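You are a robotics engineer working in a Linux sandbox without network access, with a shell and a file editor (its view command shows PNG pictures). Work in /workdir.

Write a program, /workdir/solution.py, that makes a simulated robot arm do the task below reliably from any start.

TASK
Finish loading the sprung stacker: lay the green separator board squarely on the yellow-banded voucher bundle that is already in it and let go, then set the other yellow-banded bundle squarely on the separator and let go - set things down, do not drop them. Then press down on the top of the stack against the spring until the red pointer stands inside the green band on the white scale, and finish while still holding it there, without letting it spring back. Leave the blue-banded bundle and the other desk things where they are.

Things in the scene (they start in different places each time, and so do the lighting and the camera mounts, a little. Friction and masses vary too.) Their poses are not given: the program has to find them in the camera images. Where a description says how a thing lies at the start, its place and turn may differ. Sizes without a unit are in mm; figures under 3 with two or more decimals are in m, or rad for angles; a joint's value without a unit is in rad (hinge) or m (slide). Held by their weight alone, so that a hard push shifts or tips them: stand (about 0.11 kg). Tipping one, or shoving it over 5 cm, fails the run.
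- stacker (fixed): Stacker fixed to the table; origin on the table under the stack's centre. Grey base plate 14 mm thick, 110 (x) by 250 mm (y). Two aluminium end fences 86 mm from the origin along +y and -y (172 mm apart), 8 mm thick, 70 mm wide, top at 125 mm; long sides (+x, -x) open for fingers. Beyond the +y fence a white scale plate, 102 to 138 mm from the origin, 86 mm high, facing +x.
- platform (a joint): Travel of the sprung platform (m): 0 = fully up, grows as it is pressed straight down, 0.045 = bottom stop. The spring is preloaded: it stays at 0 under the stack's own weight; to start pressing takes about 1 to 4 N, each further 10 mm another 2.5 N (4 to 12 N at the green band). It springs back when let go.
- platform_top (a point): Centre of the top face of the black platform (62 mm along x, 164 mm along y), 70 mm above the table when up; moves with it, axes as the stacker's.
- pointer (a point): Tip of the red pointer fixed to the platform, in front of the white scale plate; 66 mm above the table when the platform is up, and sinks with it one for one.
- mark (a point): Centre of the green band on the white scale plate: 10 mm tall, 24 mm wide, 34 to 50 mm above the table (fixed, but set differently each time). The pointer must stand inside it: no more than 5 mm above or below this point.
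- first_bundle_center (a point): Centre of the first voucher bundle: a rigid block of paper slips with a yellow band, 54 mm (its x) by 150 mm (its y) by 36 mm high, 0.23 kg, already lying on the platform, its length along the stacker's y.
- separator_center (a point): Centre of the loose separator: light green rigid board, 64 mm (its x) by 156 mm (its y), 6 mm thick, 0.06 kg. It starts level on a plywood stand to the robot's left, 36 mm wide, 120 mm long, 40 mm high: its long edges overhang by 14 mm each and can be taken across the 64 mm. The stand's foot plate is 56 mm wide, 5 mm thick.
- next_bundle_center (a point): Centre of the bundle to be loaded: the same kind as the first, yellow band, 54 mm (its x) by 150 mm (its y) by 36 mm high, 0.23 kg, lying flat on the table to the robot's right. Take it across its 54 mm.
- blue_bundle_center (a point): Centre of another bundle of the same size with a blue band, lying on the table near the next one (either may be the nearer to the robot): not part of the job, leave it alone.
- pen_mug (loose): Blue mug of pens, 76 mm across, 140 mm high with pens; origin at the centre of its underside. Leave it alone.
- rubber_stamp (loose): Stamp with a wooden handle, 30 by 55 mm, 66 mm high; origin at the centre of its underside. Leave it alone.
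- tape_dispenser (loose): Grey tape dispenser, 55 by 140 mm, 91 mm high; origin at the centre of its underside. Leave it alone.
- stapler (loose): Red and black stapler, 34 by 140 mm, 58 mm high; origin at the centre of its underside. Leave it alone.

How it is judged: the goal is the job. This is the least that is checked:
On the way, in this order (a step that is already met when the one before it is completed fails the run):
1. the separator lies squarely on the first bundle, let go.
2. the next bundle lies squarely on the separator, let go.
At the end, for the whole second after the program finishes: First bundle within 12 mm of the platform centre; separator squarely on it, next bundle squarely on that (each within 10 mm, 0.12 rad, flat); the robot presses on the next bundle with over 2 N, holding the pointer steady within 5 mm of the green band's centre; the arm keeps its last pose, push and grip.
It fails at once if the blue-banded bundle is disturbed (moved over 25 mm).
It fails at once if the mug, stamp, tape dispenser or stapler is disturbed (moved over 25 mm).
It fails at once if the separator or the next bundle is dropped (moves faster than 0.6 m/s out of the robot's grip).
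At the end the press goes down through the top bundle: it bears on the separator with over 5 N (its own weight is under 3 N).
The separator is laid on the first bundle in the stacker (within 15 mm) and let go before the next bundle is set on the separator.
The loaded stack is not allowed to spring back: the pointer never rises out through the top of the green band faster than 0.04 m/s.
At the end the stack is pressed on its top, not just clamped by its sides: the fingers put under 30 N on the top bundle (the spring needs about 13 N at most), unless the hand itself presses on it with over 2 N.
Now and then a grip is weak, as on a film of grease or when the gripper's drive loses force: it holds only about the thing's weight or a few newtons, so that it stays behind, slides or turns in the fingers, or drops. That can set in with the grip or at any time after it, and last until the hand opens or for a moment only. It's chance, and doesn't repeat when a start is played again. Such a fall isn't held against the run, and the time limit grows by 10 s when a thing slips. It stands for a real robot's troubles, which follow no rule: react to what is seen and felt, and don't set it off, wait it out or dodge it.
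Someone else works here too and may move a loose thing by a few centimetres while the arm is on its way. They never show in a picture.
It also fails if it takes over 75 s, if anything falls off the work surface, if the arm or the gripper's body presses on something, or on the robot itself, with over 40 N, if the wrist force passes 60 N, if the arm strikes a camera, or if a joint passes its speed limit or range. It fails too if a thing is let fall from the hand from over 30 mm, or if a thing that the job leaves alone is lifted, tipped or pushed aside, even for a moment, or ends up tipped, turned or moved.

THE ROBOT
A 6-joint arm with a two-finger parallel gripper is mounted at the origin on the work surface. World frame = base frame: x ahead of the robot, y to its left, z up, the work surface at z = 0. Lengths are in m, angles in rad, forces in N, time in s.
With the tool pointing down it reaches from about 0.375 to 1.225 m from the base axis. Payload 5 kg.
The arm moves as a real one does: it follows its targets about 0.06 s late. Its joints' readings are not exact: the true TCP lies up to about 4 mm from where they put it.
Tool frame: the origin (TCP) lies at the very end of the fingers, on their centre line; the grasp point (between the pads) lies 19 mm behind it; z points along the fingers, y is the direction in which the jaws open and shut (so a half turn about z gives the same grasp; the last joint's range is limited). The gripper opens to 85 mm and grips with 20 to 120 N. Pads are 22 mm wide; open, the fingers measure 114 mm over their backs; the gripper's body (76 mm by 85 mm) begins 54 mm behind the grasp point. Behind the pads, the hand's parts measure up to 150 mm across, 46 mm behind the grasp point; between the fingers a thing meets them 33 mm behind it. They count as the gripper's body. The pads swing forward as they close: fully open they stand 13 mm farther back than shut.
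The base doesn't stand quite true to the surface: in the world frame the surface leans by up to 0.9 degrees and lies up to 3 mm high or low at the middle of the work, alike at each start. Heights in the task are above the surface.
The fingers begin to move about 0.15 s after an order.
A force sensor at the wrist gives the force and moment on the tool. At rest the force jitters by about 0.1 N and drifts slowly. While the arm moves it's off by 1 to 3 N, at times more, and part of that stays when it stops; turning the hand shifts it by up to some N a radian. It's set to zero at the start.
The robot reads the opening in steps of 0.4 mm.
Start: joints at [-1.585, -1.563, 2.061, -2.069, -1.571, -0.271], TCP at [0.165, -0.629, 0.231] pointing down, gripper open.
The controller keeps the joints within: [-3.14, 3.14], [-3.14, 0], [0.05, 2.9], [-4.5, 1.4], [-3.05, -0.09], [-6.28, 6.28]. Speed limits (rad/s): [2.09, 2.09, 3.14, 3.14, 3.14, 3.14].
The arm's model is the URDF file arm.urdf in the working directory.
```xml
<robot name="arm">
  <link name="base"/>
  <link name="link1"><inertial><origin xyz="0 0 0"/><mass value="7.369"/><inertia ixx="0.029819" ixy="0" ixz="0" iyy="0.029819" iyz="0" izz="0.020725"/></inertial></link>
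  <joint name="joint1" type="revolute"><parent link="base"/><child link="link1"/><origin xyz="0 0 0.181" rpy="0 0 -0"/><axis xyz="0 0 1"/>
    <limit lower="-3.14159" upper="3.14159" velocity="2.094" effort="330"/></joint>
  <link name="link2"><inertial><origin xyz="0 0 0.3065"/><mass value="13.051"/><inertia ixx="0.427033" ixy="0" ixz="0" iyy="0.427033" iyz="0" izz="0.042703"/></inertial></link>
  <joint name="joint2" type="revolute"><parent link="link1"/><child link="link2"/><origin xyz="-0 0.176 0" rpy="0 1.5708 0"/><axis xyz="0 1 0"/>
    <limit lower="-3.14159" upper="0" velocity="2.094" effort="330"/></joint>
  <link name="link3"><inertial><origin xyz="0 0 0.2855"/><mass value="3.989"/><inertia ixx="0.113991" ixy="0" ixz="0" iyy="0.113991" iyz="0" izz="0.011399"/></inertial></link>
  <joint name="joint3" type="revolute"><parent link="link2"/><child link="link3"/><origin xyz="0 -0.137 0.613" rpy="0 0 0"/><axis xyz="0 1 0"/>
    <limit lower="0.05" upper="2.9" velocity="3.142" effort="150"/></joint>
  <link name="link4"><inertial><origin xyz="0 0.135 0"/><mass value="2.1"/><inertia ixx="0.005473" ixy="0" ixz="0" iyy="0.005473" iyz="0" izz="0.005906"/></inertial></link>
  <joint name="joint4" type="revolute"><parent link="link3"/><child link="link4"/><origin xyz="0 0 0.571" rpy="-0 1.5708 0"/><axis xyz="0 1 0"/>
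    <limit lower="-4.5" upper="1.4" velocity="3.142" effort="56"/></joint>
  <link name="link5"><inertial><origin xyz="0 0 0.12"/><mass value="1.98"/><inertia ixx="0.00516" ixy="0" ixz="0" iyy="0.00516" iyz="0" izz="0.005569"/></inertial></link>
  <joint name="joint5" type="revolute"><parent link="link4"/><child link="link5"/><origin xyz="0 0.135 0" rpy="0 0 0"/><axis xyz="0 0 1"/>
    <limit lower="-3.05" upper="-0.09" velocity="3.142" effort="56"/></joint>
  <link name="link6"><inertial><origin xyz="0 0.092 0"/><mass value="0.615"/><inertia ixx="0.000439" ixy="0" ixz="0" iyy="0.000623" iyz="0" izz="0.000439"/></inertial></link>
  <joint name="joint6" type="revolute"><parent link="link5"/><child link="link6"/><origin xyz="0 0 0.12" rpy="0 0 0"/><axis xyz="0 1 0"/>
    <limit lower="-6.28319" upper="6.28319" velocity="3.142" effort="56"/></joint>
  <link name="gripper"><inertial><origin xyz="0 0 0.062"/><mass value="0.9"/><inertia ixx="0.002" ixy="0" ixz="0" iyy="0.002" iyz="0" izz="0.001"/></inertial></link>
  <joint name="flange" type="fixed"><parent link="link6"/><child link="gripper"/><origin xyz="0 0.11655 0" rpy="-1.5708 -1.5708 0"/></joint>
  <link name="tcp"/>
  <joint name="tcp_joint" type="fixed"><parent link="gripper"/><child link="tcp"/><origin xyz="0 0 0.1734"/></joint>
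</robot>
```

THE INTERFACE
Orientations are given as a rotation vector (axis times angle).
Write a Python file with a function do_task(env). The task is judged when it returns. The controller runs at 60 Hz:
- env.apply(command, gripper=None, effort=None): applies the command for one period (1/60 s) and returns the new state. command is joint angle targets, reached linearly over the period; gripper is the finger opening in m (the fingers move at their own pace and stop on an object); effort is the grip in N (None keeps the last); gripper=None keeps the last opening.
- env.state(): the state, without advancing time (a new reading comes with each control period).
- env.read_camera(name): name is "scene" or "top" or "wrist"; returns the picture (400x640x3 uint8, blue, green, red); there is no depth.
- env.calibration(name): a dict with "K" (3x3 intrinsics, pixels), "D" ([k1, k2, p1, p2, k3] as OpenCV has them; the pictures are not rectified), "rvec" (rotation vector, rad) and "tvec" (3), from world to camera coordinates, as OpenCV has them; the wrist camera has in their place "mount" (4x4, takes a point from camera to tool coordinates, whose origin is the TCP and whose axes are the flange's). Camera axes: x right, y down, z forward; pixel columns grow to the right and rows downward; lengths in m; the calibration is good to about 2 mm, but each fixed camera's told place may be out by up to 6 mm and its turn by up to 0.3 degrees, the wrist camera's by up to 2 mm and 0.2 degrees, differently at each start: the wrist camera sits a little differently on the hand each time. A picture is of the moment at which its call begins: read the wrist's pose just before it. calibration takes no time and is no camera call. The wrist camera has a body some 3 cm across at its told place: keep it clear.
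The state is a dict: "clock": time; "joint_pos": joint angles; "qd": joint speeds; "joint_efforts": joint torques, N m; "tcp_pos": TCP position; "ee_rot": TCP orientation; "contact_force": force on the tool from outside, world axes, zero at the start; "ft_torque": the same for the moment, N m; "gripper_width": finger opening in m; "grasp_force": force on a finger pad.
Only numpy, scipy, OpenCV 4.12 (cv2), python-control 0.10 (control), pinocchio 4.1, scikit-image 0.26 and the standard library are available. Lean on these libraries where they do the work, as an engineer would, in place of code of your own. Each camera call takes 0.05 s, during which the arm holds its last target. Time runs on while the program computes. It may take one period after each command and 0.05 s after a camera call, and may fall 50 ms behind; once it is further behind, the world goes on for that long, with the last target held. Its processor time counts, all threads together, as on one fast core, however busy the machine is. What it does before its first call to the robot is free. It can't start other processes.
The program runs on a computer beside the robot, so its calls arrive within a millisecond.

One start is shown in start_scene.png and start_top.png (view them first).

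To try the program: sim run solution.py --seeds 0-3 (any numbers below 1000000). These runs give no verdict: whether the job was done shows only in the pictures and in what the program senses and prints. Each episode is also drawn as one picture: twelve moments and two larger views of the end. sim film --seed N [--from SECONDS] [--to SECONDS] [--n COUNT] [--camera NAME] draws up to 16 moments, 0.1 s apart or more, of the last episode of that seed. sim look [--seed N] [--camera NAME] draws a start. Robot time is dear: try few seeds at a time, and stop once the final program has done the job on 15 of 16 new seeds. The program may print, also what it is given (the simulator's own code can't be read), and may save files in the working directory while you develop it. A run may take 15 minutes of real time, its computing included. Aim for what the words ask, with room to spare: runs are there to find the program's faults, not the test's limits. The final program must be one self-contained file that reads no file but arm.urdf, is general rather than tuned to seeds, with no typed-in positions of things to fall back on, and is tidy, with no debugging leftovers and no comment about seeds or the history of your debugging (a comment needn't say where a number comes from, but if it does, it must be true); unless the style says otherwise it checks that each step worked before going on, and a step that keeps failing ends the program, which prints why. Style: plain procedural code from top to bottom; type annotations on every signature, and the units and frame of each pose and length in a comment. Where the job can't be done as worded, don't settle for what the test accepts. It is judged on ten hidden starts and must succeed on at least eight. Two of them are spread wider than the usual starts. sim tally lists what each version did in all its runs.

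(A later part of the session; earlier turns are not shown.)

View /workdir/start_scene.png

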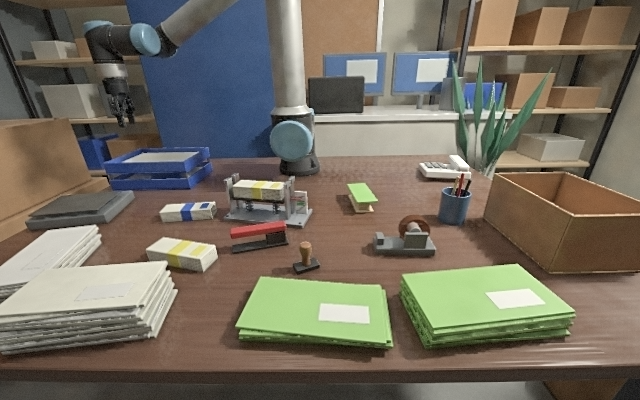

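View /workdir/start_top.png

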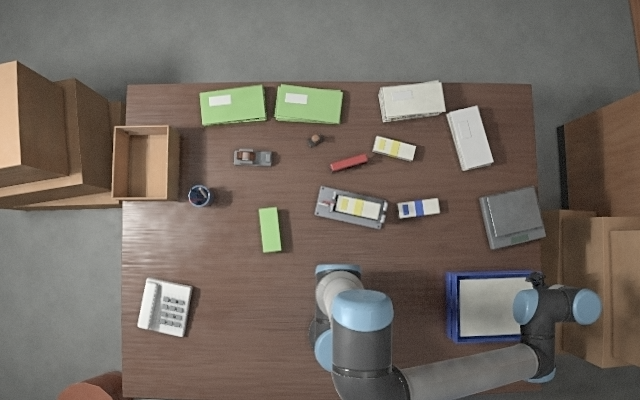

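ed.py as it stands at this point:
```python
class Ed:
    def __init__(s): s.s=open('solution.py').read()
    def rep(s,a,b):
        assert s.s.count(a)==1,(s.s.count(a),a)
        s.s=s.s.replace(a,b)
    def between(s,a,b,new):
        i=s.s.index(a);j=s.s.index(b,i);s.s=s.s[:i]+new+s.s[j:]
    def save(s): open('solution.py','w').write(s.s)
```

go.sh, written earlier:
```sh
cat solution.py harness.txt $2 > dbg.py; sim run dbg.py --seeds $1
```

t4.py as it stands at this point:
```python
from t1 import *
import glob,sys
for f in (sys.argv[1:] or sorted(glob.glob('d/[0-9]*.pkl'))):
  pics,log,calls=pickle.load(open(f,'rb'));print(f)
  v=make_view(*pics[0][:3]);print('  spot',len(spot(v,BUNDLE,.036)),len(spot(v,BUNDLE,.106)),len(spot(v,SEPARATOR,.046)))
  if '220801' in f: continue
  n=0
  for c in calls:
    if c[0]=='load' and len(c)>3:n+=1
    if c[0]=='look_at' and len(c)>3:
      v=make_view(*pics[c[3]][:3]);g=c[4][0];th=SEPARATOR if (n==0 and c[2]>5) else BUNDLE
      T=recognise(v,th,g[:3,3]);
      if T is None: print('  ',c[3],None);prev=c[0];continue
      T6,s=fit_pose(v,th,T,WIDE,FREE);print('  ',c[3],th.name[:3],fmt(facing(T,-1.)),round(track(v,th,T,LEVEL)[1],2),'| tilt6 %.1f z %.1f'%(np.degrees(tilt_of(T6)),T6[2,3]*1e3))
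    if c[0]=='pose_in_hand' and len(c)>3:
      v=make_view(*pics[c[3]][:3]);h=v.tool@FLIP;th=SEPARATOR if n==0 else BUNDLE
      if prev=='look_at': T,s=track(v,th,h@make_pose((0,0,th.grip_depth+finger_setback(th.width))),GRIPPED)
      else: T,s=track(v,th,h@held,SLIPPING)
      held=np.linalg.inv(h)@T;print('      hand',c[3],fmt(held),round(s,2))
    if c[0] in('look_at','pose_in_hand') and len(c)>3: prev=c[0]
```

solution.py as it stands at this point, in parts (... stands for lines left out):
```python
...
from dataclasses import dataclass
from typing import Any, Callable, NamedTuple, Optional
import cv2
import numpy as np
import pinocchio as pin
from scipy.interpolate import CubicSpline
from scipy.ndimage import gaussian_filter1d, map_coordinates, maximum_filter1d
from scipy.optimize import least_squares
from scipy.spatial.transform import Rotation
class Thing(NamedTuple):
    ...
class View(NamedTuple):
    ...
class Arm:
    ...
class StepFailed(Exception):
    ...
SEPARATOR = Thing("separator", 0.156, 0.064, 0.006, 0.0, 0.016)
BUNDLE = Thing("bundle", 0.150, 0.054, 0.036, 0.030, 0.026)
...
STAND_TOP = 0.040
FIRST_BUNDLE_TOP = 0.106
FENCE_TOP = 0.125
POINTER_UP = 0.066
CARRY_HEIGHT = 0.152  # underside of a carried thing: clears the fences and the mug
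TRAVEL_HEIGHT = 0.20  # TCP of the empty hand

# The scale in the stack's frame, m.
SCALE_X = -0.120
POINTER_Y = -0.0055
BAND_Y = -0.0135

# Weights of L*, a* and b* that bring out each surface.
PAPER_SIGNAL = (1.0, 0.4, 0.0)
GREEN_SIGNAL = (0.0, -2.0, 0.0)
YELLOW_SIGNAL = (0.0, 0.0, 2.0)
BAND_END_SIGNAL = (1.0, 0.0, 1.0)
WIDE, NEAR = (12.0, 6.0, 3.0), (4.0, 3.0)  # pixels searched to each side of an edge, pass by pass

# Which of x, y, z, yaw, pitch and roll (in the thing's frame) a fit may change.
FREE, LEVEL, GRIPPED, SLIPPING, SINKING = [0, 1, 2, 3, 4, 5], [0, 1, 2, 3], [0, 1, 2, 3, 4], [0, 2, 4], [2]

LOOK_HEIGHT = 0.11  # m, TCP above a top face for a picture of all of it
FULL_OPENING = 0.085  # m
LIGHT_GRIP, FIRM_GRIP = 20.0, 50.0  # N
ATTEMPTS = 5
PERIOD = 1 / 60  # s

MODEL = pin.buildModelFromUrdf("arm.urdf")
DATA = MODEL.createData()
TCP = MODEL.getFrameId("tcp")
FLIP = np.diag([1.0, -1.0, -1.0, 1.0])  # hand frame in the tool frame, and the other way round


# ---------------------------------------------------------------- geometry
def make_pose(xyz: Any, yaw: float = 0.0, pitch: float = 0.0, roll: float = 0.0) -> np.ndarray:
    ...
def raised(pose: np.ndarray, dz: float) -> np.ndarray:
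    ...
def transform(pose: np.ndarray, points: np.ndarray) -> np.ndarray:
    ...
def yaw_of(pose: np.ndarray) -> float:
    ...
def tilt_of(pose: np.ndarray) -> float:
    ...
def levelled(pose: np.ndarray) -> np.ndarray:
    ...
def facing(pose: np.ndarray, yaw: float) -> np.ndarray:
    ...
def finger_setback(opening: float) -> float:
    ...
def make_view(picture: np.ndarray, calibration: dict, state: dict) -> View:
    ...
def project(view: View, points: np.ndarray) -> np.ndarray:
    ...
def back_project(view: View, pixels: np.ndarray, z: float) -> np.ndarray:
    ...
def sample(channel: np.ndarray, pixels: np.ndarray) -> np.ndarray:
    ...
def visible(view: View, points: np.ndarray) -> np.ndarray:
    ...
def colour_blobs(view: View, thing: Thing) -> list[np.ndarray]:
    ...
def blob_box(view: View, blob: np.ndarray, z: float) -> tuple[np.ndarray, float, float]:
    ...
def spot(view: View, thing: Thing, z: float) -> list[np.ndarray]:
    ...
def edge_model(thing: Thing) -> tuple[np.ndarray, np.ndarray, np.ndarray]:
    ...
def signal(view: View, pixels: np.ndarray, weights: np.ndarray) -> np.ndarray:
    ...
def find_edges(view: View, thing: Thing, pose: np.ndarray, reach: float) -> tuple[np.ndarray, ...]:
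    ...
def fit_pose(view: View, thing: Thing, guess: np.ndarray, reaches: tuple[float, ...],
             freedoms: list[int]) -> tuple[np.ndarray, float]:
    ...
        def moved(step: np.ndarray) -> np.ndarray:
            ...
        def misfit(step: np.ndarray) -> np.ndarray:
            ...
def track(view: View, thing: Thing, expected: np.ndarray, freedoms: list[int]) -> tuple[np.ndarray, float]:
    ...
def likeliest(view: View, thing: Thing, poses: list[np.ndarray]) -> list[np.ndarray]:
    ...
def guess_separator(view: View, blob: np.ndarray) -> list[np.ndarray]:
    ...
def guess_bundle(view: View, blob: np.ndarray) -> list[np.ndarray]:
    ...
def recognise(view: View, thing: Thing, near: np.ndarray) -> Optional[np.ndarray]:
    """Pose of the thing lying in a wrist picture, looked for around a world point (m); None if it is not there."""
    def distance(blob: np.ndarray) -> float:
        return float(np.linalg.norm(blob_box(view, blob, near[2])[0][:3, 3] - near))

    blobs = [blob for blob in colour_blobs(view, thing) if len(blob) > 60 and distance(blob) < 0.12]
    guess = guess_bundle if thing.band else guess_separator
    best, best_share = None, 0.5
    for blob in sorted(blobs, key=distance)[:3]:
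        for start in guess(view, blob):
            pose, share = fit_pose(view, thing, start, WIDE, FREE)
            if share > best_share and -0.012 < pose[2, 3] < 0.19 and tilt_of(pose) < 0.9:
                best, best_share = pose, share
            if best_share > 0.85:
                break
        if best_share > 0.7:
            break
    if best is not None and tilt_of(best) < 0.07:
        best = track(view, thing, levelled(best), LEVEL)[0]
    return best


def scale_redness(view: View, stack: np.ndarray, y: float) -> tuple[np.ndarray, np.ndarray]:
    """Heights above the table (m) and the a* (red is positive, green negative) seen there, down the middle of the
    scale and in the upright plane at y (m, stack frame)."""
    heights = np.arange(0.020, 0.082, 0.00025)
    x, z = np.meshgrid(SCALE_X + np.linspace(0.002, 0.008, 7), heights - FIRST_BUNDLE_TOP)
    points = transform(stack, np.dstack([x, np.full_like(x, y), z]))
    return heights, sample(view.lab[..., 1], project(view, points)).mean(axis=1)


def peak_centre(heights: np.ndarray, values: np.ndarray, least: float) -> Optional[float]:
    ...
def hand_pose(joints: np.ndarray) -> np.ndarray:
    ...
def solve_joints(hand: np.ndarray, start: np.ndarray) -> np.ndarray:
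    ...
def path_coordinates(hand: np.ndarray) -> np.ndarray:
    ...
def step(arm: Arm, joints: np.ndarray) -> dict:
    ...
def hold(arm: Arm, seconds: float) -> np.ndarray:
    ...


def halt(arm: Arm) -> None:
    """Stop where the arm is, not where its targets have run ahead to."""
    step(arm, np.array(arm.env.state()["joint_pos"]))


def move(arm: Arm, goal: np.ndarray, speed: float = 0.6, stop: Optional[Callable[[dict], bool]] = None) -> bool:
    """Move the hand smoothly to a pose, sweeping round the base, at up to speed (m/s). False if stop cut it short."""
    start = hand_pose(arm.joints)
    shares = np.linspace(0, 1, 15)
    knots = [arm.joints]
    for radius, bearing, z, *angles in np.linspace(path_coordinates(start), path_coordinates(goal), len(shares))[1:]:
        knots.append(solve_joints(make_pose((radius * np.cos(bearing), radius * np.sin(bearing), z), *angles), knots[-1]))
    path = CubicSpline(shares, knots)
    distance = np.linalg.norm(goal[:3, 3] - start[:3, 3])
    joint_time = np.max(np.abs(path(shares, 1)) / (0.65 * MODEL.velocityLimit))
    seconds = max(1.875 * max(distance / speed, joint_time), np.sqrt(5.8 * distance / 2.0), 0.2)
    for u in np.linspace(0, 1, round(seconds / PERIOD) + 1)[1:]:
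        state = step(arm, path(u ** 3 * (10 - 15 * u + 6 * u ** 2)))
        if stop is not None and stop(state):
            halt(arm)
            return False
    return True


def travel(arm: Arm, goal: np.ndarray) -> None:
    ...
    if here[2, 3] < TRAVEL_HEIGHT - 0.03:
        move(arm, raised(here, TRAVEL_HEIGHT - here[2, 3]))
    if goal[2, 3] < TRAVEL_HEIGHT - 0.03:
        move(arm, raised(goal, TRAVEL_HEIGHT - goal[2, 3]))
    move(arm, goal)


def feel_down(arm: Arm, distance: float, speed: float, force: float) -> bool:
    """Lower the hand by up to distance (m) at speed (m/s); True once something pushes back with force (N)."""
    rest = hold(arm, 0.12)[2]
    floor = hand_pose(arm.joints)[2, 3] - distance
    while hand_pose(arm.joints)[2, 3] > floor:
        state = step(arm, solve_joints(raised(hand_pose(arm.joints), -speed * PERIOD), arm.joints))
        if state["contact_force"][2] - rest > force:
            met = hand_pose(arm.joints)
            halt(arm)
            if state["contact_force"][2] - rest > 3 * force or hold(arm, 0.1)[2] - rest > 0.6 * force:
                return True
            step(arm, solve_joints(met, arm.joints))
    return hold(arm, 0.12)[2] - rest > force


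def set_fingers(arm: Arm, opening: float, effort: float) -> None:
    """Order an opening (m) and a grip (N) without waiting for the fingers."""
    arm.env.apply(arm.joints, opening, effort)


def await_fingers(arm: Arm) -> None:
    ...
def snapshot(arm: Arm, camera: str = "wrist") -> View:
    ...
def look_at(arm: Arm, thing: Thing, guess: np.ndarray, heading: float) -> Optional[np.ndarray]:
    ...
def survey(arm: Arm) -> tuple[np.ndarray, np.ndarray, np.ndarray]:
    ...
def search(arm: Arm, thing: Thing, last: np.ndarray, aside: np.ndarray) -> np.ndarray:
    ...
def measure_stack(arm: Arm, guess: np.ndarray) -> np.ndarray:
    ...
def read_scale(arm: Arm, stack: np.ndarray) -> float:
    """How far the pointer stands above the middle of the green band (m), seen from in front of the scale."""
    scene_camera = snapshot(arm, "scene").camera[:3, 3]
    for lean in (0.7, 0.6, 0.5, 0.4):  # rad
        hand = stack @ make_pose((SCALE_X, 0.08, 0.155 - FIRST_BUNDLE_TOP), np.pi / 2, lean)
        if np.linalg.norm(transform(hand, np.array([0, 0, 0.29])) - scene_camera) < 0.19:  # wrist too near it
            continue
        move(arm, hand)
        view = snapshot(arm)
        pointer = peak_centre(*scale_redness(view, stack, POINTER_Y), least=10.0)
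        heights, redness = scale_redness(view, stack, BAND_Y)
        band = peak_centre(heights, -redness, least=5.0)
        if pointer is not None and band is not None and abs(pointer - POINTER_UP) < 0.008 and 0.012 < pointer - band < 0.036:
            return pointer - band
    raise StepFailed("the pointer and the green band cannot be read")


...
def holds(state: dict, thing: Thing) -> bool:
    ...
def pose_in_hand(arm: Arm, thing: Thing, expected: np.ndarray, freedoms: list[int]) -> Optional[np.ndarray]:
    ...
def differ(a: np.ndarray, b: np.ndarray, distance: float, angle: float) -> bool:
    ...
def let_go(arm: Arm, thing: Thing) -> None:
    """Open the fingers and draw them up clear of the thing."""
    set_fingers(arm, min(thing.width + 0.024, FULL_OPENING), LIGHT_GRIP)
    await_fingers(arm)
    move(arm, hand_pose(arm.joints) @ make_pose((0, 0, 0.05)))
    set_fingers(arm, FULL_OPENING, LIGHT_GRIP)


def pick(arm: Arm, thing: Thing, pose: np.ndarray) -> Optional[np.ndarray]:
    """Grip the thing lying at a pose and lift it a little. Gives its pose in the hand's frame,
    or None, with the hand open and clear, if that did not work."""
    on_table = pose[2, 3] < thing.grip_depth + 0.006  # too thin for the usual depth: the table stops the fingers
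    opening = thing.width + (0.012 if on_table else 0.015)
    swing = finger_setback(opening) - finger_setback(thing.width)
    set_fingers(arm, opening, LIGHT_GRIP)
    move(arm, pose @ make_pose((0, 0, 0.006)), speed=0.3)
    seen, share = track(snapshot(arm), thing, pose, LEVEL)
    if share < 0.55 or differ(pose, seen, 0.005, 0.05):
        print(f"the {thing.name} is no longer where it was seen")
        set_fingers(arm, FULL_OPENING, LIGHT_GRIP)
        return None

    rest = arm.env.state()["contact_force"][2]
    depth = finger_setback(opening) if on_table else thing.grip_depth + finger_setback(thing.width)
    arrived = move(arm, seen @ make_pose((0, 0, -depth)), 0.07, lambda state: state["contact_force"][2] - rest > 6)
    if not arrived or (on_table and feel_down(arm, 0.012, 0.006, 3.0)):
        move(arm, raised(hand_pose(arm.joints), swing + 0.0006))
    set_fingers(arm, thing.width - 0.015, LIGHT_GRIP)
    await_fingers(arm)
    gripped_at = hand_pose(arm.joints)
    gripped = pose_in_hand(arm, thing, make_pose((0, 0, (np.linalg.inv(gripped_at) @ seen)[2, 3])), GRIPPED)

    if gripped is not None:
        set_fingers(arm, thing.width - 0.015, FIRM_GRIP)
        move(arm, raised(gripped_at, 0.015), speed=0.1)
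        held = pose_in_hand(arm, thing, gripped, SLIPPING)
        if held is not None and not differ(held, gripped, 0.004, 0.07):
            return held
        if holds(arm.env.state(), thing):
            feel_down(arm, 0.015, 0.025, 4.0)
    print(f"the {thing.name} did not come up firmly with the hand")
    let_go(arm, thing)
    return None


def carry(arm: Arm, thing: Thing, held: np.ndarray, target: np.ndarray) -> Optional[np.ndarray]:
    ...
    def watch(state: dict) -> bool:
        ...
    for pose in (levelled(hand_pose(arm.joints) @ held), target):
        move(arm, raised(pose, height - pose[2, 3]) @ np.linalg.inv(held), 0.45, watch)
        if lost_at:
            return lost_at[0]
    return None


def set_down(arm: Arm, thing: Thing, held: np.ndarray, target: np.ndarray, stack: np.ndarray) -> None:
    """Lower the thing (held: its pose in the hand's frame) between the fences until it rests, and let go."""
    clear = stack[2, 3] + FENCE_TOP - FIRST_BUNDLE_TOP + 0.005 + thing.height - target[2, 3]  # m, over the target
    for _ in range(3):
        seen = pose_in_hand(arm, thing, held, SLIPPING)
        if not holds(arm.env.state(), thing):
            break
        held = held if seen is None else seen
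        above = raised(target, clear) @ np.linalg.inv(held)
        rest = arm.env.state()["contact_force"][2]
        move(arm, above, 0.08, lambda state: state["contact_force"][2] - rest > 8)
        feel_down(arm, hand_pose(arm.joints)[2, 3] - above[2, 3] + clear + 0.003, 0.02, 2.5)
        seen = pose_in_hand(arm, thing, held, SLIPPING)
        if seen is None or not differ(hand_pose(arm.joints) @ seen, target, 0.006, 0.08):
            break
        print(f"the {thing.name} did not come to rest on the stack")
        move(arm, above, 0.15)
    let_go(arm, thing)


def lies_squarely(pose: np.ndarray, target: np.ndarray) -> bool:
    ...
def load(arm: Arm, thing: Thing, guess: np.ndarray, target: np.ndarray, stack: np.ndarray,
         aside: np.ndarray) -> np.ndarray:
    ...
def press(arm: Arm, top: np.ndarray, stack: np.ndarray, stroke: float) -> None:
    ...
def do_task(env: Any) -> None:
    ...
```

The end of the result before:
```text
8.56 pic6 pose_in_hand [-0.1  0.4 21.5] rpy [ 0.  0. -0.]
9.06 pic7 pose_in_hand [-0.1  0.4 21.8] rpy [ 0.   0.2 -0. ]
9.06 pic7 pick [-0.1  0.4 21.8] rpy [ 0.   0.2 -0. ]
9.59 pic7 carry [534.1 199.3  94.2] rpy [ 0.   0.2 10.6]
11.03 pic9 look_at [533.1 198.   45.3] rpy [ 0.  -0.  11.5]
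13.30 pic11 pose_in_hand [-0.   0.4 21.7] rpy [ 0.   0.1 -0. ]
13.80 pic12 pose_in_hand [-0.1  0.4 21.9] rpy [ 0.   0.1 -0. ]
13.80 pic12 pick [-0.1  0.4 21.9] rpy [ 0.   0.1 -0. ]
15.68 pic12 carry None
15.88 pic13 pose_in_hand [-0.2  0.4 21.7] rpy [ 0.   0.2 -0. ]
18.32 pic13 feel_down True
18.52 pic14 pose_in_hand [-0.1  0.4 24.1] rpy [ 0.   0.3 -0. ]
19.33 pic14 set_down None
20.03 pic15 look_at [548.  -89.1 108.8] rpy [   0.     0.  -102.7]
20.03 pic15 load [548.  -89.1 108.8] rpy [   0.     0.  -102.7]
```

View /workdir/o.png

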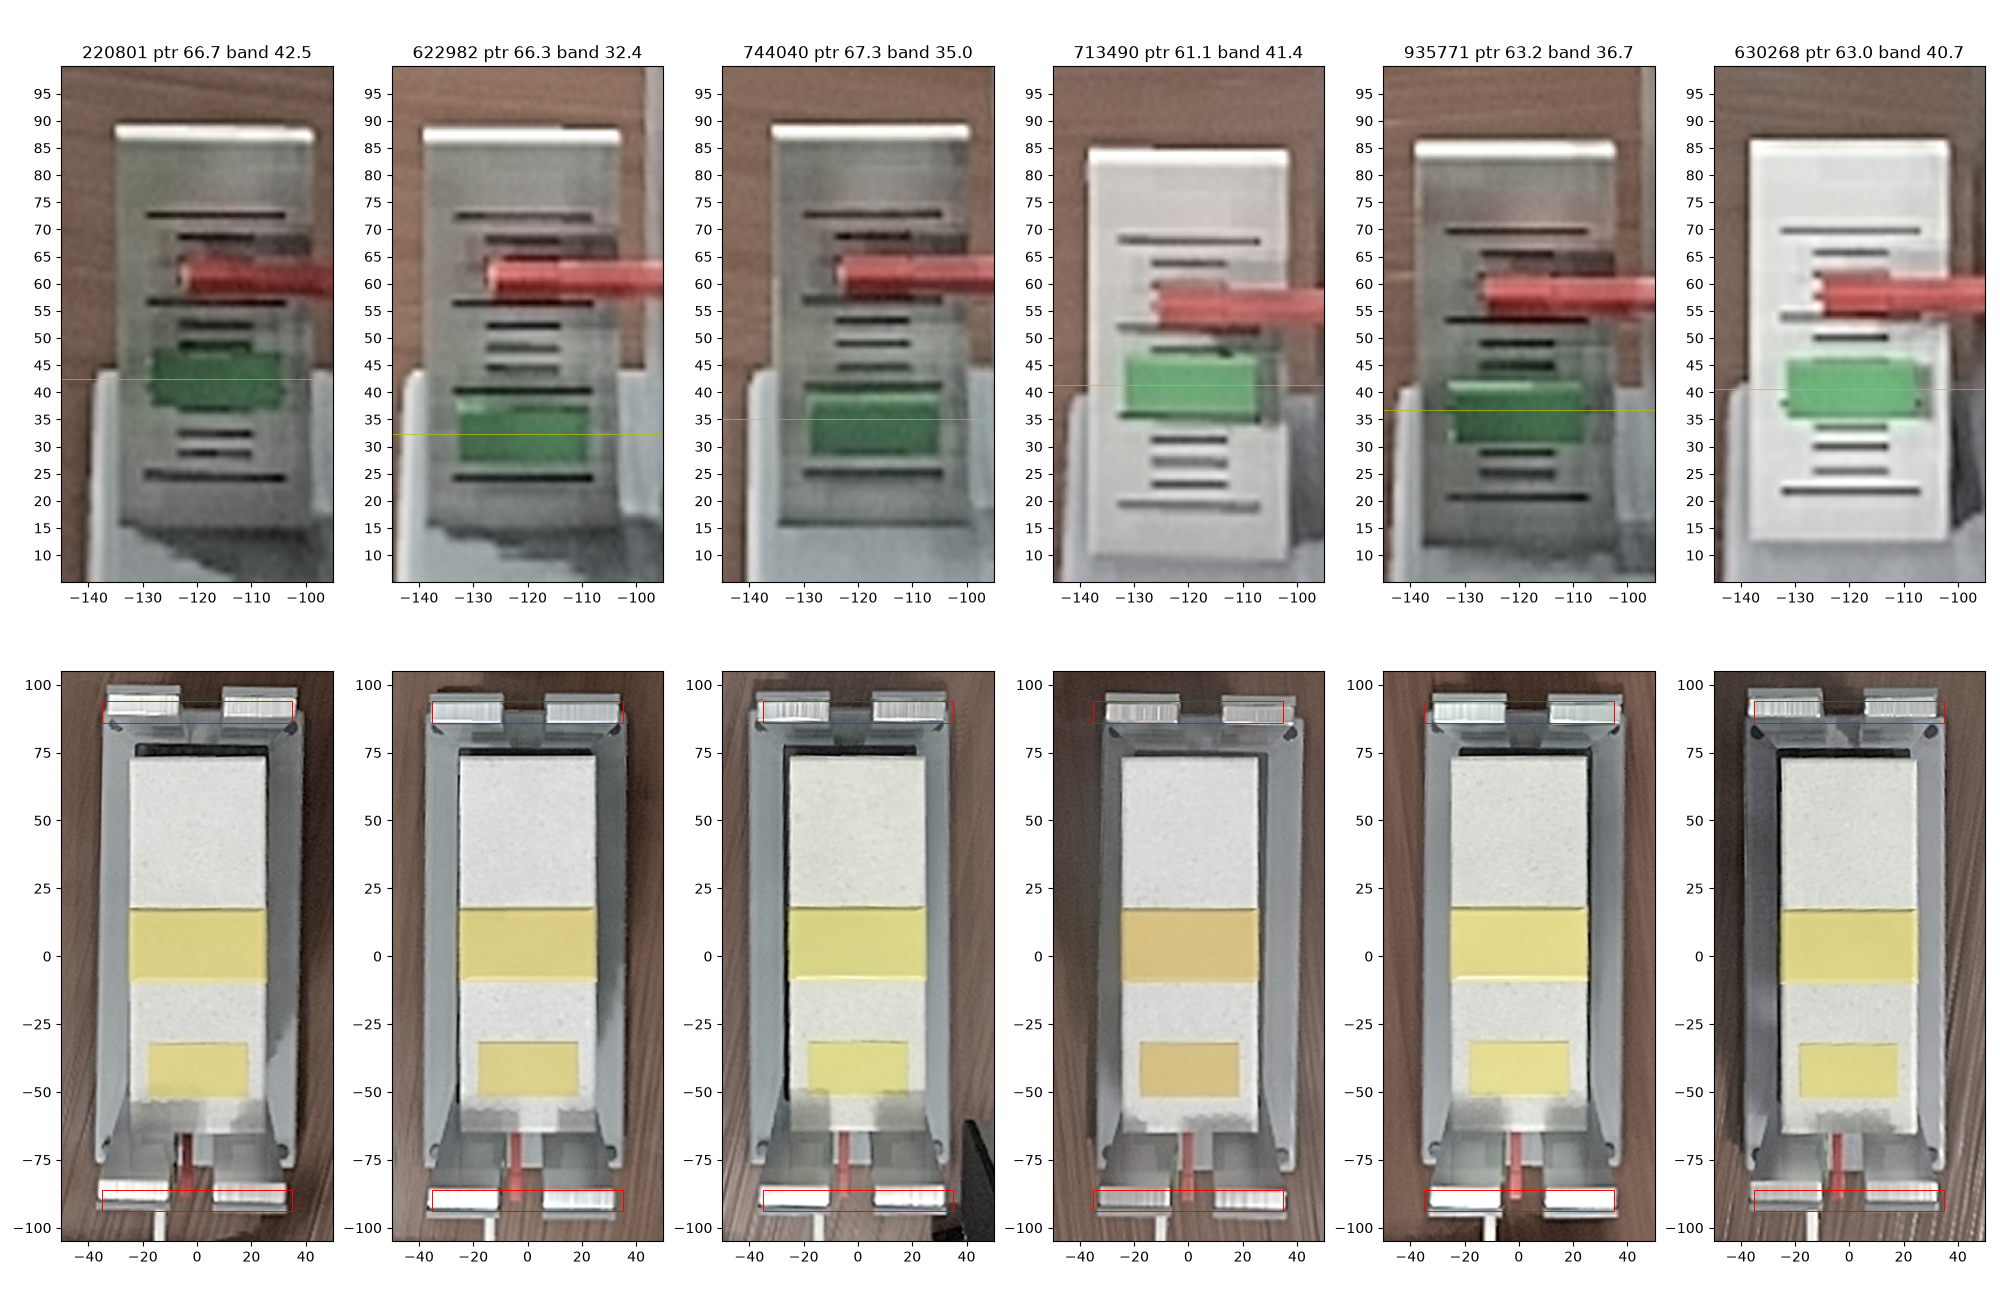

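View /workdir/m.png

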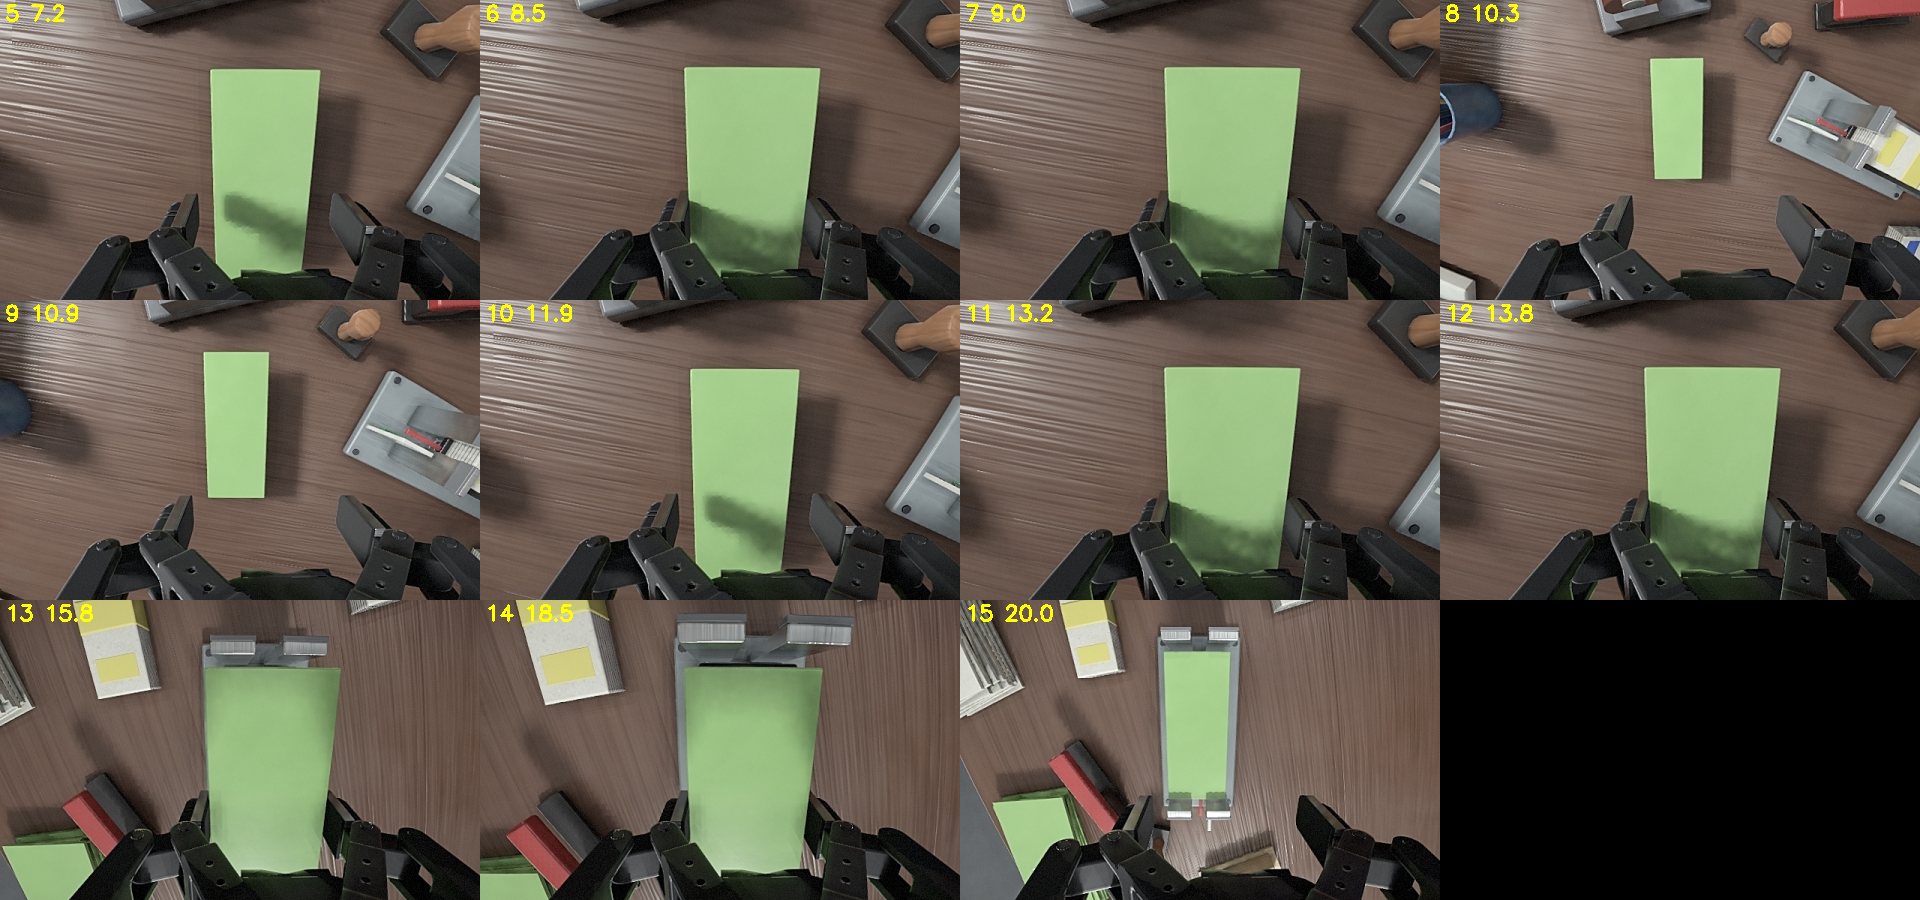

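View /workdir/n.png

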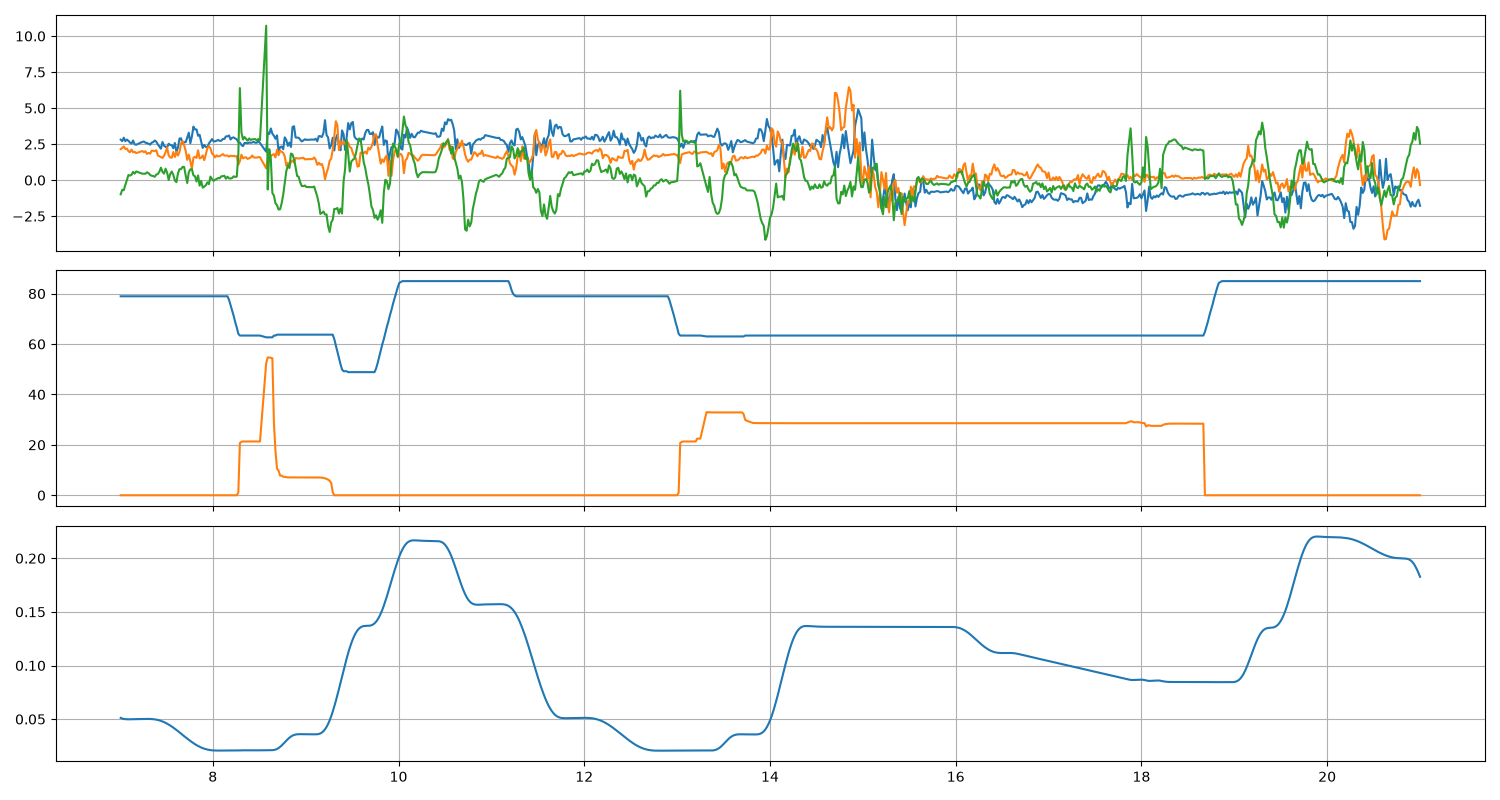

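```bash
cd /workdir; cat > t7.py <<'E'
import pickle,glob,os,sys,numpy as np
import matplotlib;matplotlib.use('Agg');import matplotlib.pyplot as P
fs=sorted(glob.glob('d/[0-9]*.pkl'),key=os.path.getmtime)[-int(sys.argv[1]):];f,a=P.subplots((len(fs)+1)//2,2,figsize=(18,13));a=a.ravel()
for x,k in zip(a,fs):
  pics,log,calls=pickle.load(open(k,'rb'));t=[s['clock'] for s in log]
  x.plot(t,[[s['gripper_width']*1e3,s['grasp_force'],s['tcp_pos'][2]*400] for s in log]);x.set_ylabel(k[2:8])
P.tight_layout();P.savefig('n.png')
E
python3 t7.py 14
```

View /workdir/n.png

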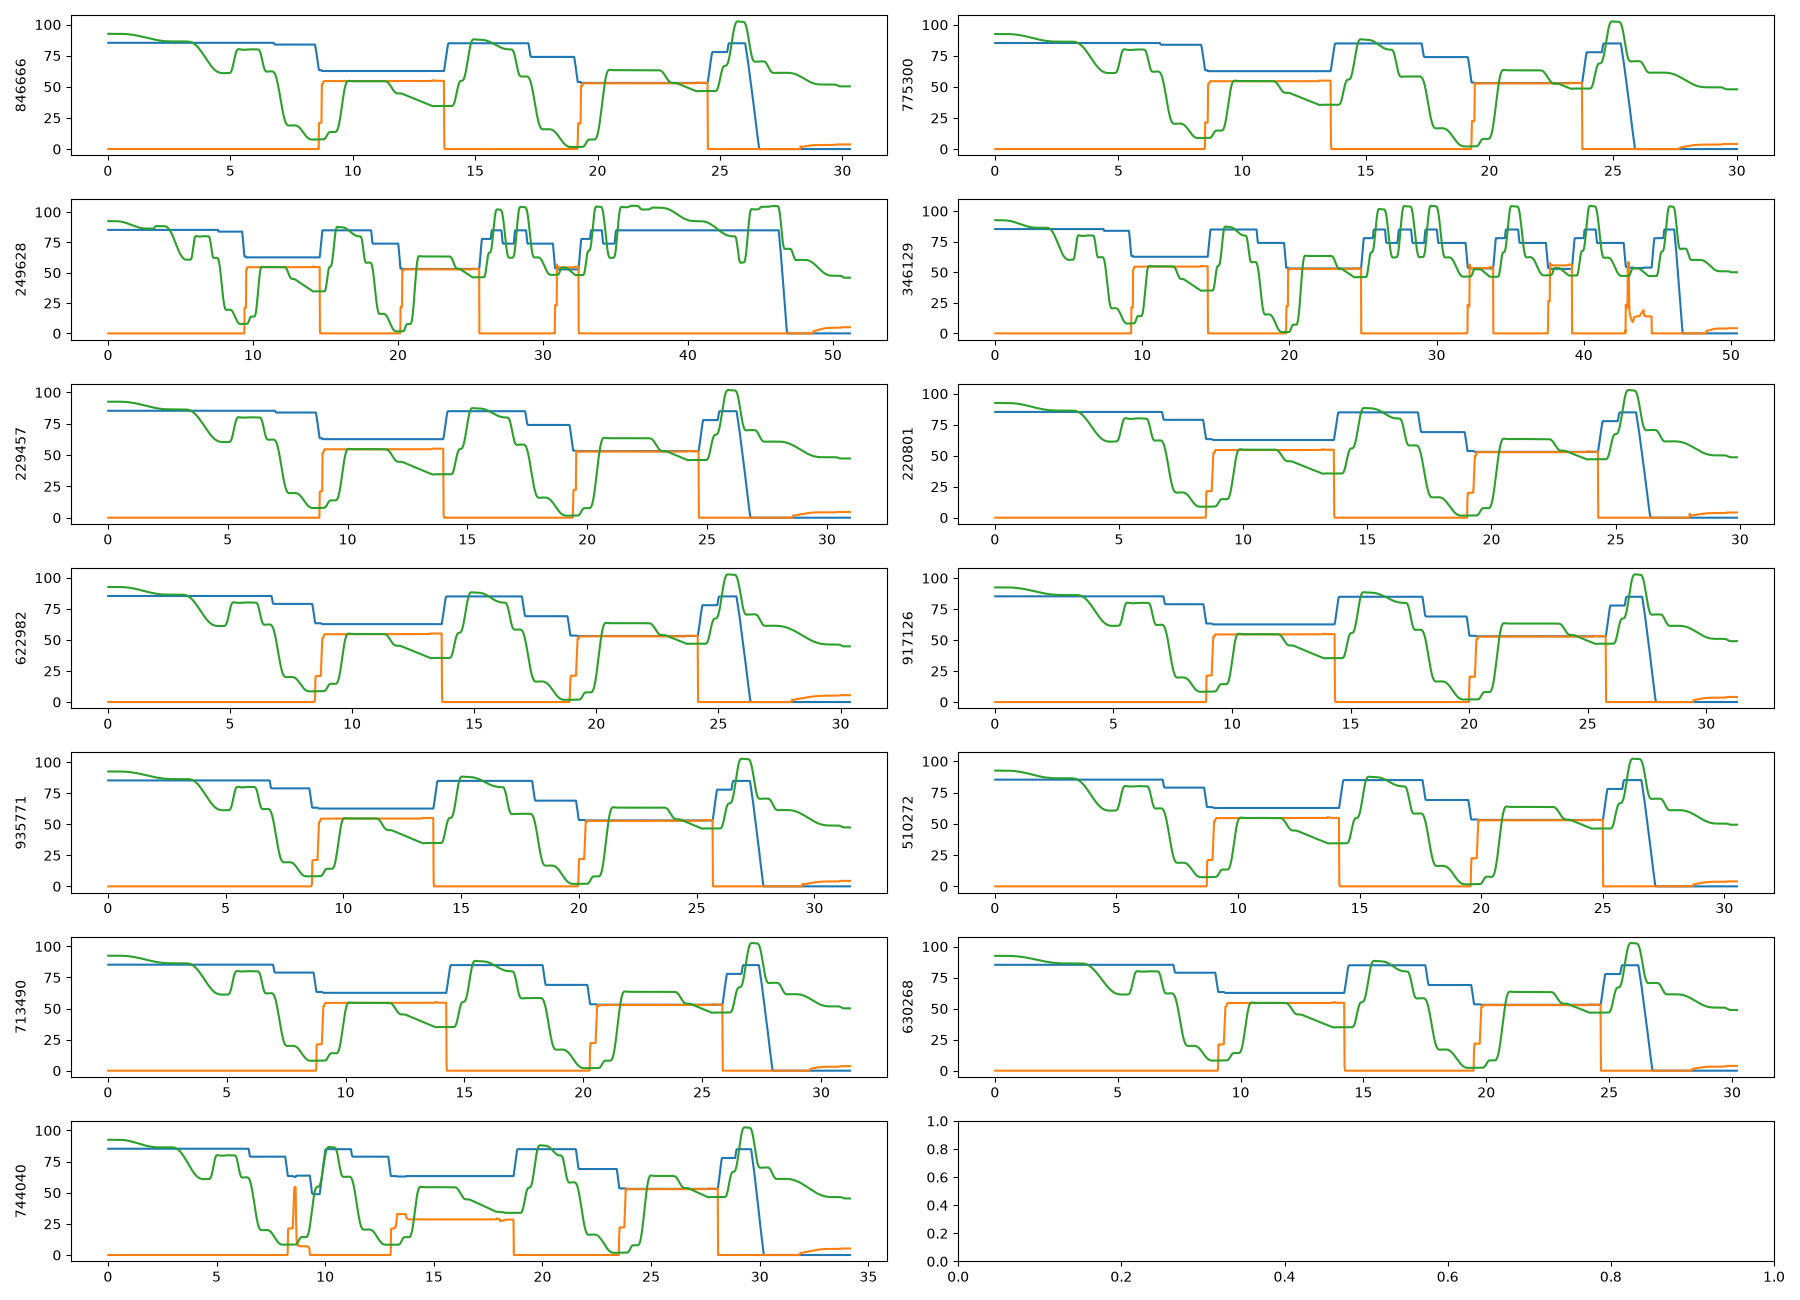

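```bash
cd /workdir; python3 - <<'E'
from ed import *
e=Ed()
e.rep("BAND_Y = -0.0135","BAND_Y = -0.013")
e.rep("np.arange(0.020, 0.082, 0.00025)","np.arange(0.015, 0.085, 0.00025)")
e.rep('''        if pointer is not None and band is not None and abs(pointer - POINTER_UP) < 0.008 and 0.012 < pointer - band < 0.036:
            return pointer - band
''','''        if pointer is None or band is None:
            continue
        if abs(pointer - POINTER_UP) < 0.012 and 0.010 < pointer - band < 0.040:
            return pointer - band
''')
e.between("    if best is not None and tilt_of(best) < 0.07","def scale_redness",'''    if best is not None and tilt_of(best) < 0.2:  # a slight tilt is believed only if it fits clearly better
        level, share = track(view, thing, levelled(best), LEVEL)
        if tilt_of(best) < 0.07 or share > best_share - 0.2:
            return level
    return best


''')
e.rep('''def move(arm: Arm, goal: np.ndarray, speed: float = 0.6, stop: Optional[Callable[[dict], bool]] = None) -> bool:
    """Move the hand smoothly to a pose, sweeping round the base, at up to speed (m/s). False if stop cut it short."""''',
'''def move(arm: Arm, goal: np.ndarray, speed: float = 0.6, stop: Optional[Callable[[dict], bool]] = None,
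         acceleration: float = 2.0) -> bool:
    """Move the hand smoothly to a pose, sweeping round the base, at up to speed (m/s) and acceleration (m/s^2).
    False if stop cut it short."""''')
e.rep("distance / 2.0)","distance / acceleration)")
e.between("def feel_down","def set_fingers",'''def feel(arm: Arm, offset: np.ndarray, speed: float, force: float) -> bool:
    """Shift the hand by up to offset (m, world axes) at speed (m/s); True once something pushes back with force (N)."""
    start, distance = hand_pose(arm.joints), np.linalg.norm(offset)
    rest = hold(arm, 0.12)

    def resistance(reading: np.ndarray) -> float:
        return float((rest - reading) @ offset / distance)

    for share in np.linspace(0, 1, int(distance / speed / PERIOD) + 2)[1:]:
        pushed = resistance(step(arm, solve_joints(make_pose(share * offset) @ start, arm.joints))["contact_force"])
        if pushed > force:
            halt(arm)
            if pushed > 3 * force or resistance(hold(arm, 0.1)) > 0.6 * force:  # not just noise
                return True
    return resistance(hold(arm, 0.12)) > force


''')
e.between("    rest = arm.env.state()[\"contact_force\"][2]\n    depth","def set_down",'''    move(arm, seen @ make_pose((0, 0, 0.006)))
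    depth = finger_setback(opening) + 0.012 if on_table else finger_setback(thing.width) + thing.grip_depth
    if feel(arm, -(0.006 + depth) * seen[:3, 2], 0.010 if on_table else 0.028, 3.5):
        move(arm, raised(hand_pose(arm.joints), swing + 0.0006))  # room for the pads to swing forward
    set_fingers(arm, thing.width - 0.015, LIGHT_GRIP)
    await_fingers(arm)
    start = hand_pose(arm.joints)
    held = pose_in_hand(arm, thing, make_pose((0, 0, (np.linalg.inv(start) @ seen)[2, 3])), GRIPPED)

    if held is not None:
        set_fingers(arm, thing.width - 0.015, FIRM_GRIP)
        hold(arm, 0.05)
        full_lift = max(CARRY_HEIGHT + thing.height - seen[2, 3], 0.025)
        for lift in (0.015, full_lift):  # a short lift first shows whether the thing comes along
            firm = move(arm, raised(start, lift), 0.25, lambda state: state["grasp_force"] < WEAK_GRIP, GENTLE)
            now = pose_in_hand(arm, thing, held, SLIPPING)
            if not firm or now is None or differ(now, held, 0.004, 0.07):
                put_back(arm, thing, held if now is None else now, seen)
                break
        else:
            return now
    print(f"the {thing.name} did not come up firmly with the hand")
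    let_go(arm, thing)
    return None


def carry(arm: Arm, thing: Thing, held: np.ndarray, target: np.ndarray) -> Optional[np.ndarray]:
    """Carry the thing (held: its pose in the hand's frame) to above the target pose.
    Gives None if it arrives, or else the pose at which it left the fingers."""
    lost_at = []

    def watch(state: dict) -> bool:
        if not holds(state, thing):
            lost_at.append(hand_pose(np.array(state["joint_pos"])) @ held)
        return False

    above = raised(target, CARRY_HEIGHT + thing.height - target[2, 3])
    move(arm, above @ np.linalg.inv(held), 0.4, watch, GENTLE)
    return lost_at[0] if lost_at else None


''')
e.rep('''def pick(arm''','''def put_back(arm: Arm, thing: Thing, held: np.ndarray, origin: np.ndarray) -> None:
    """Lower the thing (held: its pose in the hand's frame) straight back to the pose it was lifted from."""
    ends = transform(hand_pose(arm.joints) @ held, np.array([[-0.5, 0, 0], [0.5, 0, 0]]) * thing.length)
    gap = ends[:, 2].min() - origin[2, 3]  # m, under its lower end
    if gap > 0.02 and holds(arm.env.state(), thing):
        move(arm, raised(hand_pose(arm.joints), 0.015 - gap), 0.2, lambda state: not holds(state, thing), GENTLE)
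    if holds(arm.env.state(), thing):
        gap = (hand_pose(arm.joints) @ held)[2, 3] - origin[2, 3]  # m, under its middle
        feel(arm, DOWN * max(gap + 0.001, 0.001), 0.02, 3.5)


def pick(arm''')
e.rep("Grip the thing lying at a pose and lift it a little.","Grip the thing lying at a pose and lift it to carrying height.")
e.rep("LIGHT_GRIP, FIRM_GRIP = 20.0, 50.0  # N\n","LIGHT_GRIP, FIRM_GRIP = 20.0, 50.0  # N\nWEAK_GRIP = 35.0  # N, a firm grip that reads less than this is failing\nGENTLE = 0.8  # m/s^2, with a thing in the hand\nDOWN = np.array([0.0, 0.0, -1.0])\n")
e.rep('''    for _ in range(3):
        seen = pose_in_hand''','''    for shift in (0.0, 0.003, -0.003):  # m along the stack, in case a fence is in the way
        seen = pose_in_hand''')
e.rep("above = raised(target, clear) @ np.linalg.inv(held)","above = target @ make_pose((shift, 0, clear)) @ np.linalg.inv(held)")
e.rep("feel_down(arm, hand_pose(arm.joints)[2, 3] - above[2, 3] + clear + 0.003, 0.02, 2.5)","feel(arm, DOWN * (hand_pose(arm.joints)[2, 3] - above[2, 3] + clear + 0.003), 0.02, 2.5)")
e.save()
E
sed -i 's/feel_down/feel/' harness.txt
cat > hook.txt <<'E'

_st={'done':{}, 't':None}
def _HOOK(w,g,f):
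    ins=[c for c in _calls if c[0]=='carry']
    now=w.log[-1]['clock'] if w.log else 0
    if ins and len(ins[-1])==3:
        kind='sep' if w.log[-1]['gripper_width']>0.059 else 'bun'
        if _st['t'] is None and kind not in _st['done'] and w.log[-1]['grasp_force']>10 and now-ins[-1][2]>_DELAY[kind]:
            _st['done'][kind]=1;_st['t']=now;_st['w']=w.log[-1]['gripper_width'];print('harness opens',kind,round(now,1));return _st['w']+0.004,f
    if _st['t'] is not None and now-_st['t']>0.2:
        _st['t']=None;return (_st['w']-0.015 if g is None else g),f
    return g,f
E
(cat hook.txt; echo "_DELAY={'sep':0.45,'bun':0.6}") > h1.txt; sh go.sh 20,21 h1.txt
```

```text
seed 20: ran (56.83 s, 0.47 s of it while the program computed)
  peaks (forces smoothed over 0.04 s; joint_speed as a share of its limit): {'wrist_N': 35.02, 'joint_speed': 0.58}; upsets: ['next_bundle was moved 26 mm at 1.3 s']
  printed:
    harness opens sep 11.2
    the separator slipped out of the fingers
    harness opens bun 34.5
    the bundle slipped out of the fingers
    the bundle did not come up firmly with the hand
    holding the stack 31.3 mm down with 10.1 N
    2.4 measure_stack [468.3 -96.  103.8] [  0.    0.  -89.2]
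    4.3 read_scale 0.031320688098600835
    26.9 load [468.9 -96.6 108.7] [  0.    0.  -89.3]
    50.7 load [468.6 -96.2 147.1] [  0.    0.  -89.3]
    scene camera: pointer sank 31.1, stands 1.2 mm above band centre
    log 747466 t 55.3
seed 21: stopped at 15.31 s: the force at the wrist passed 60 N (15.31 s, 0.15 s of it while the program computed)
  peaks (forces smoothed over 0.04 s; joint_speed as a share of its limit): {'wrist_N': 64.12, 'joint_speed': 0.63}
  printed:
    harness opens sep 11.6
    the separator slipped out of the fingers
seed 20 drawn, picture: /workdir/pics/film_22_20.png
seed 21 drawn, picture: /workdir/pics/film_22_21.png
2 run
```

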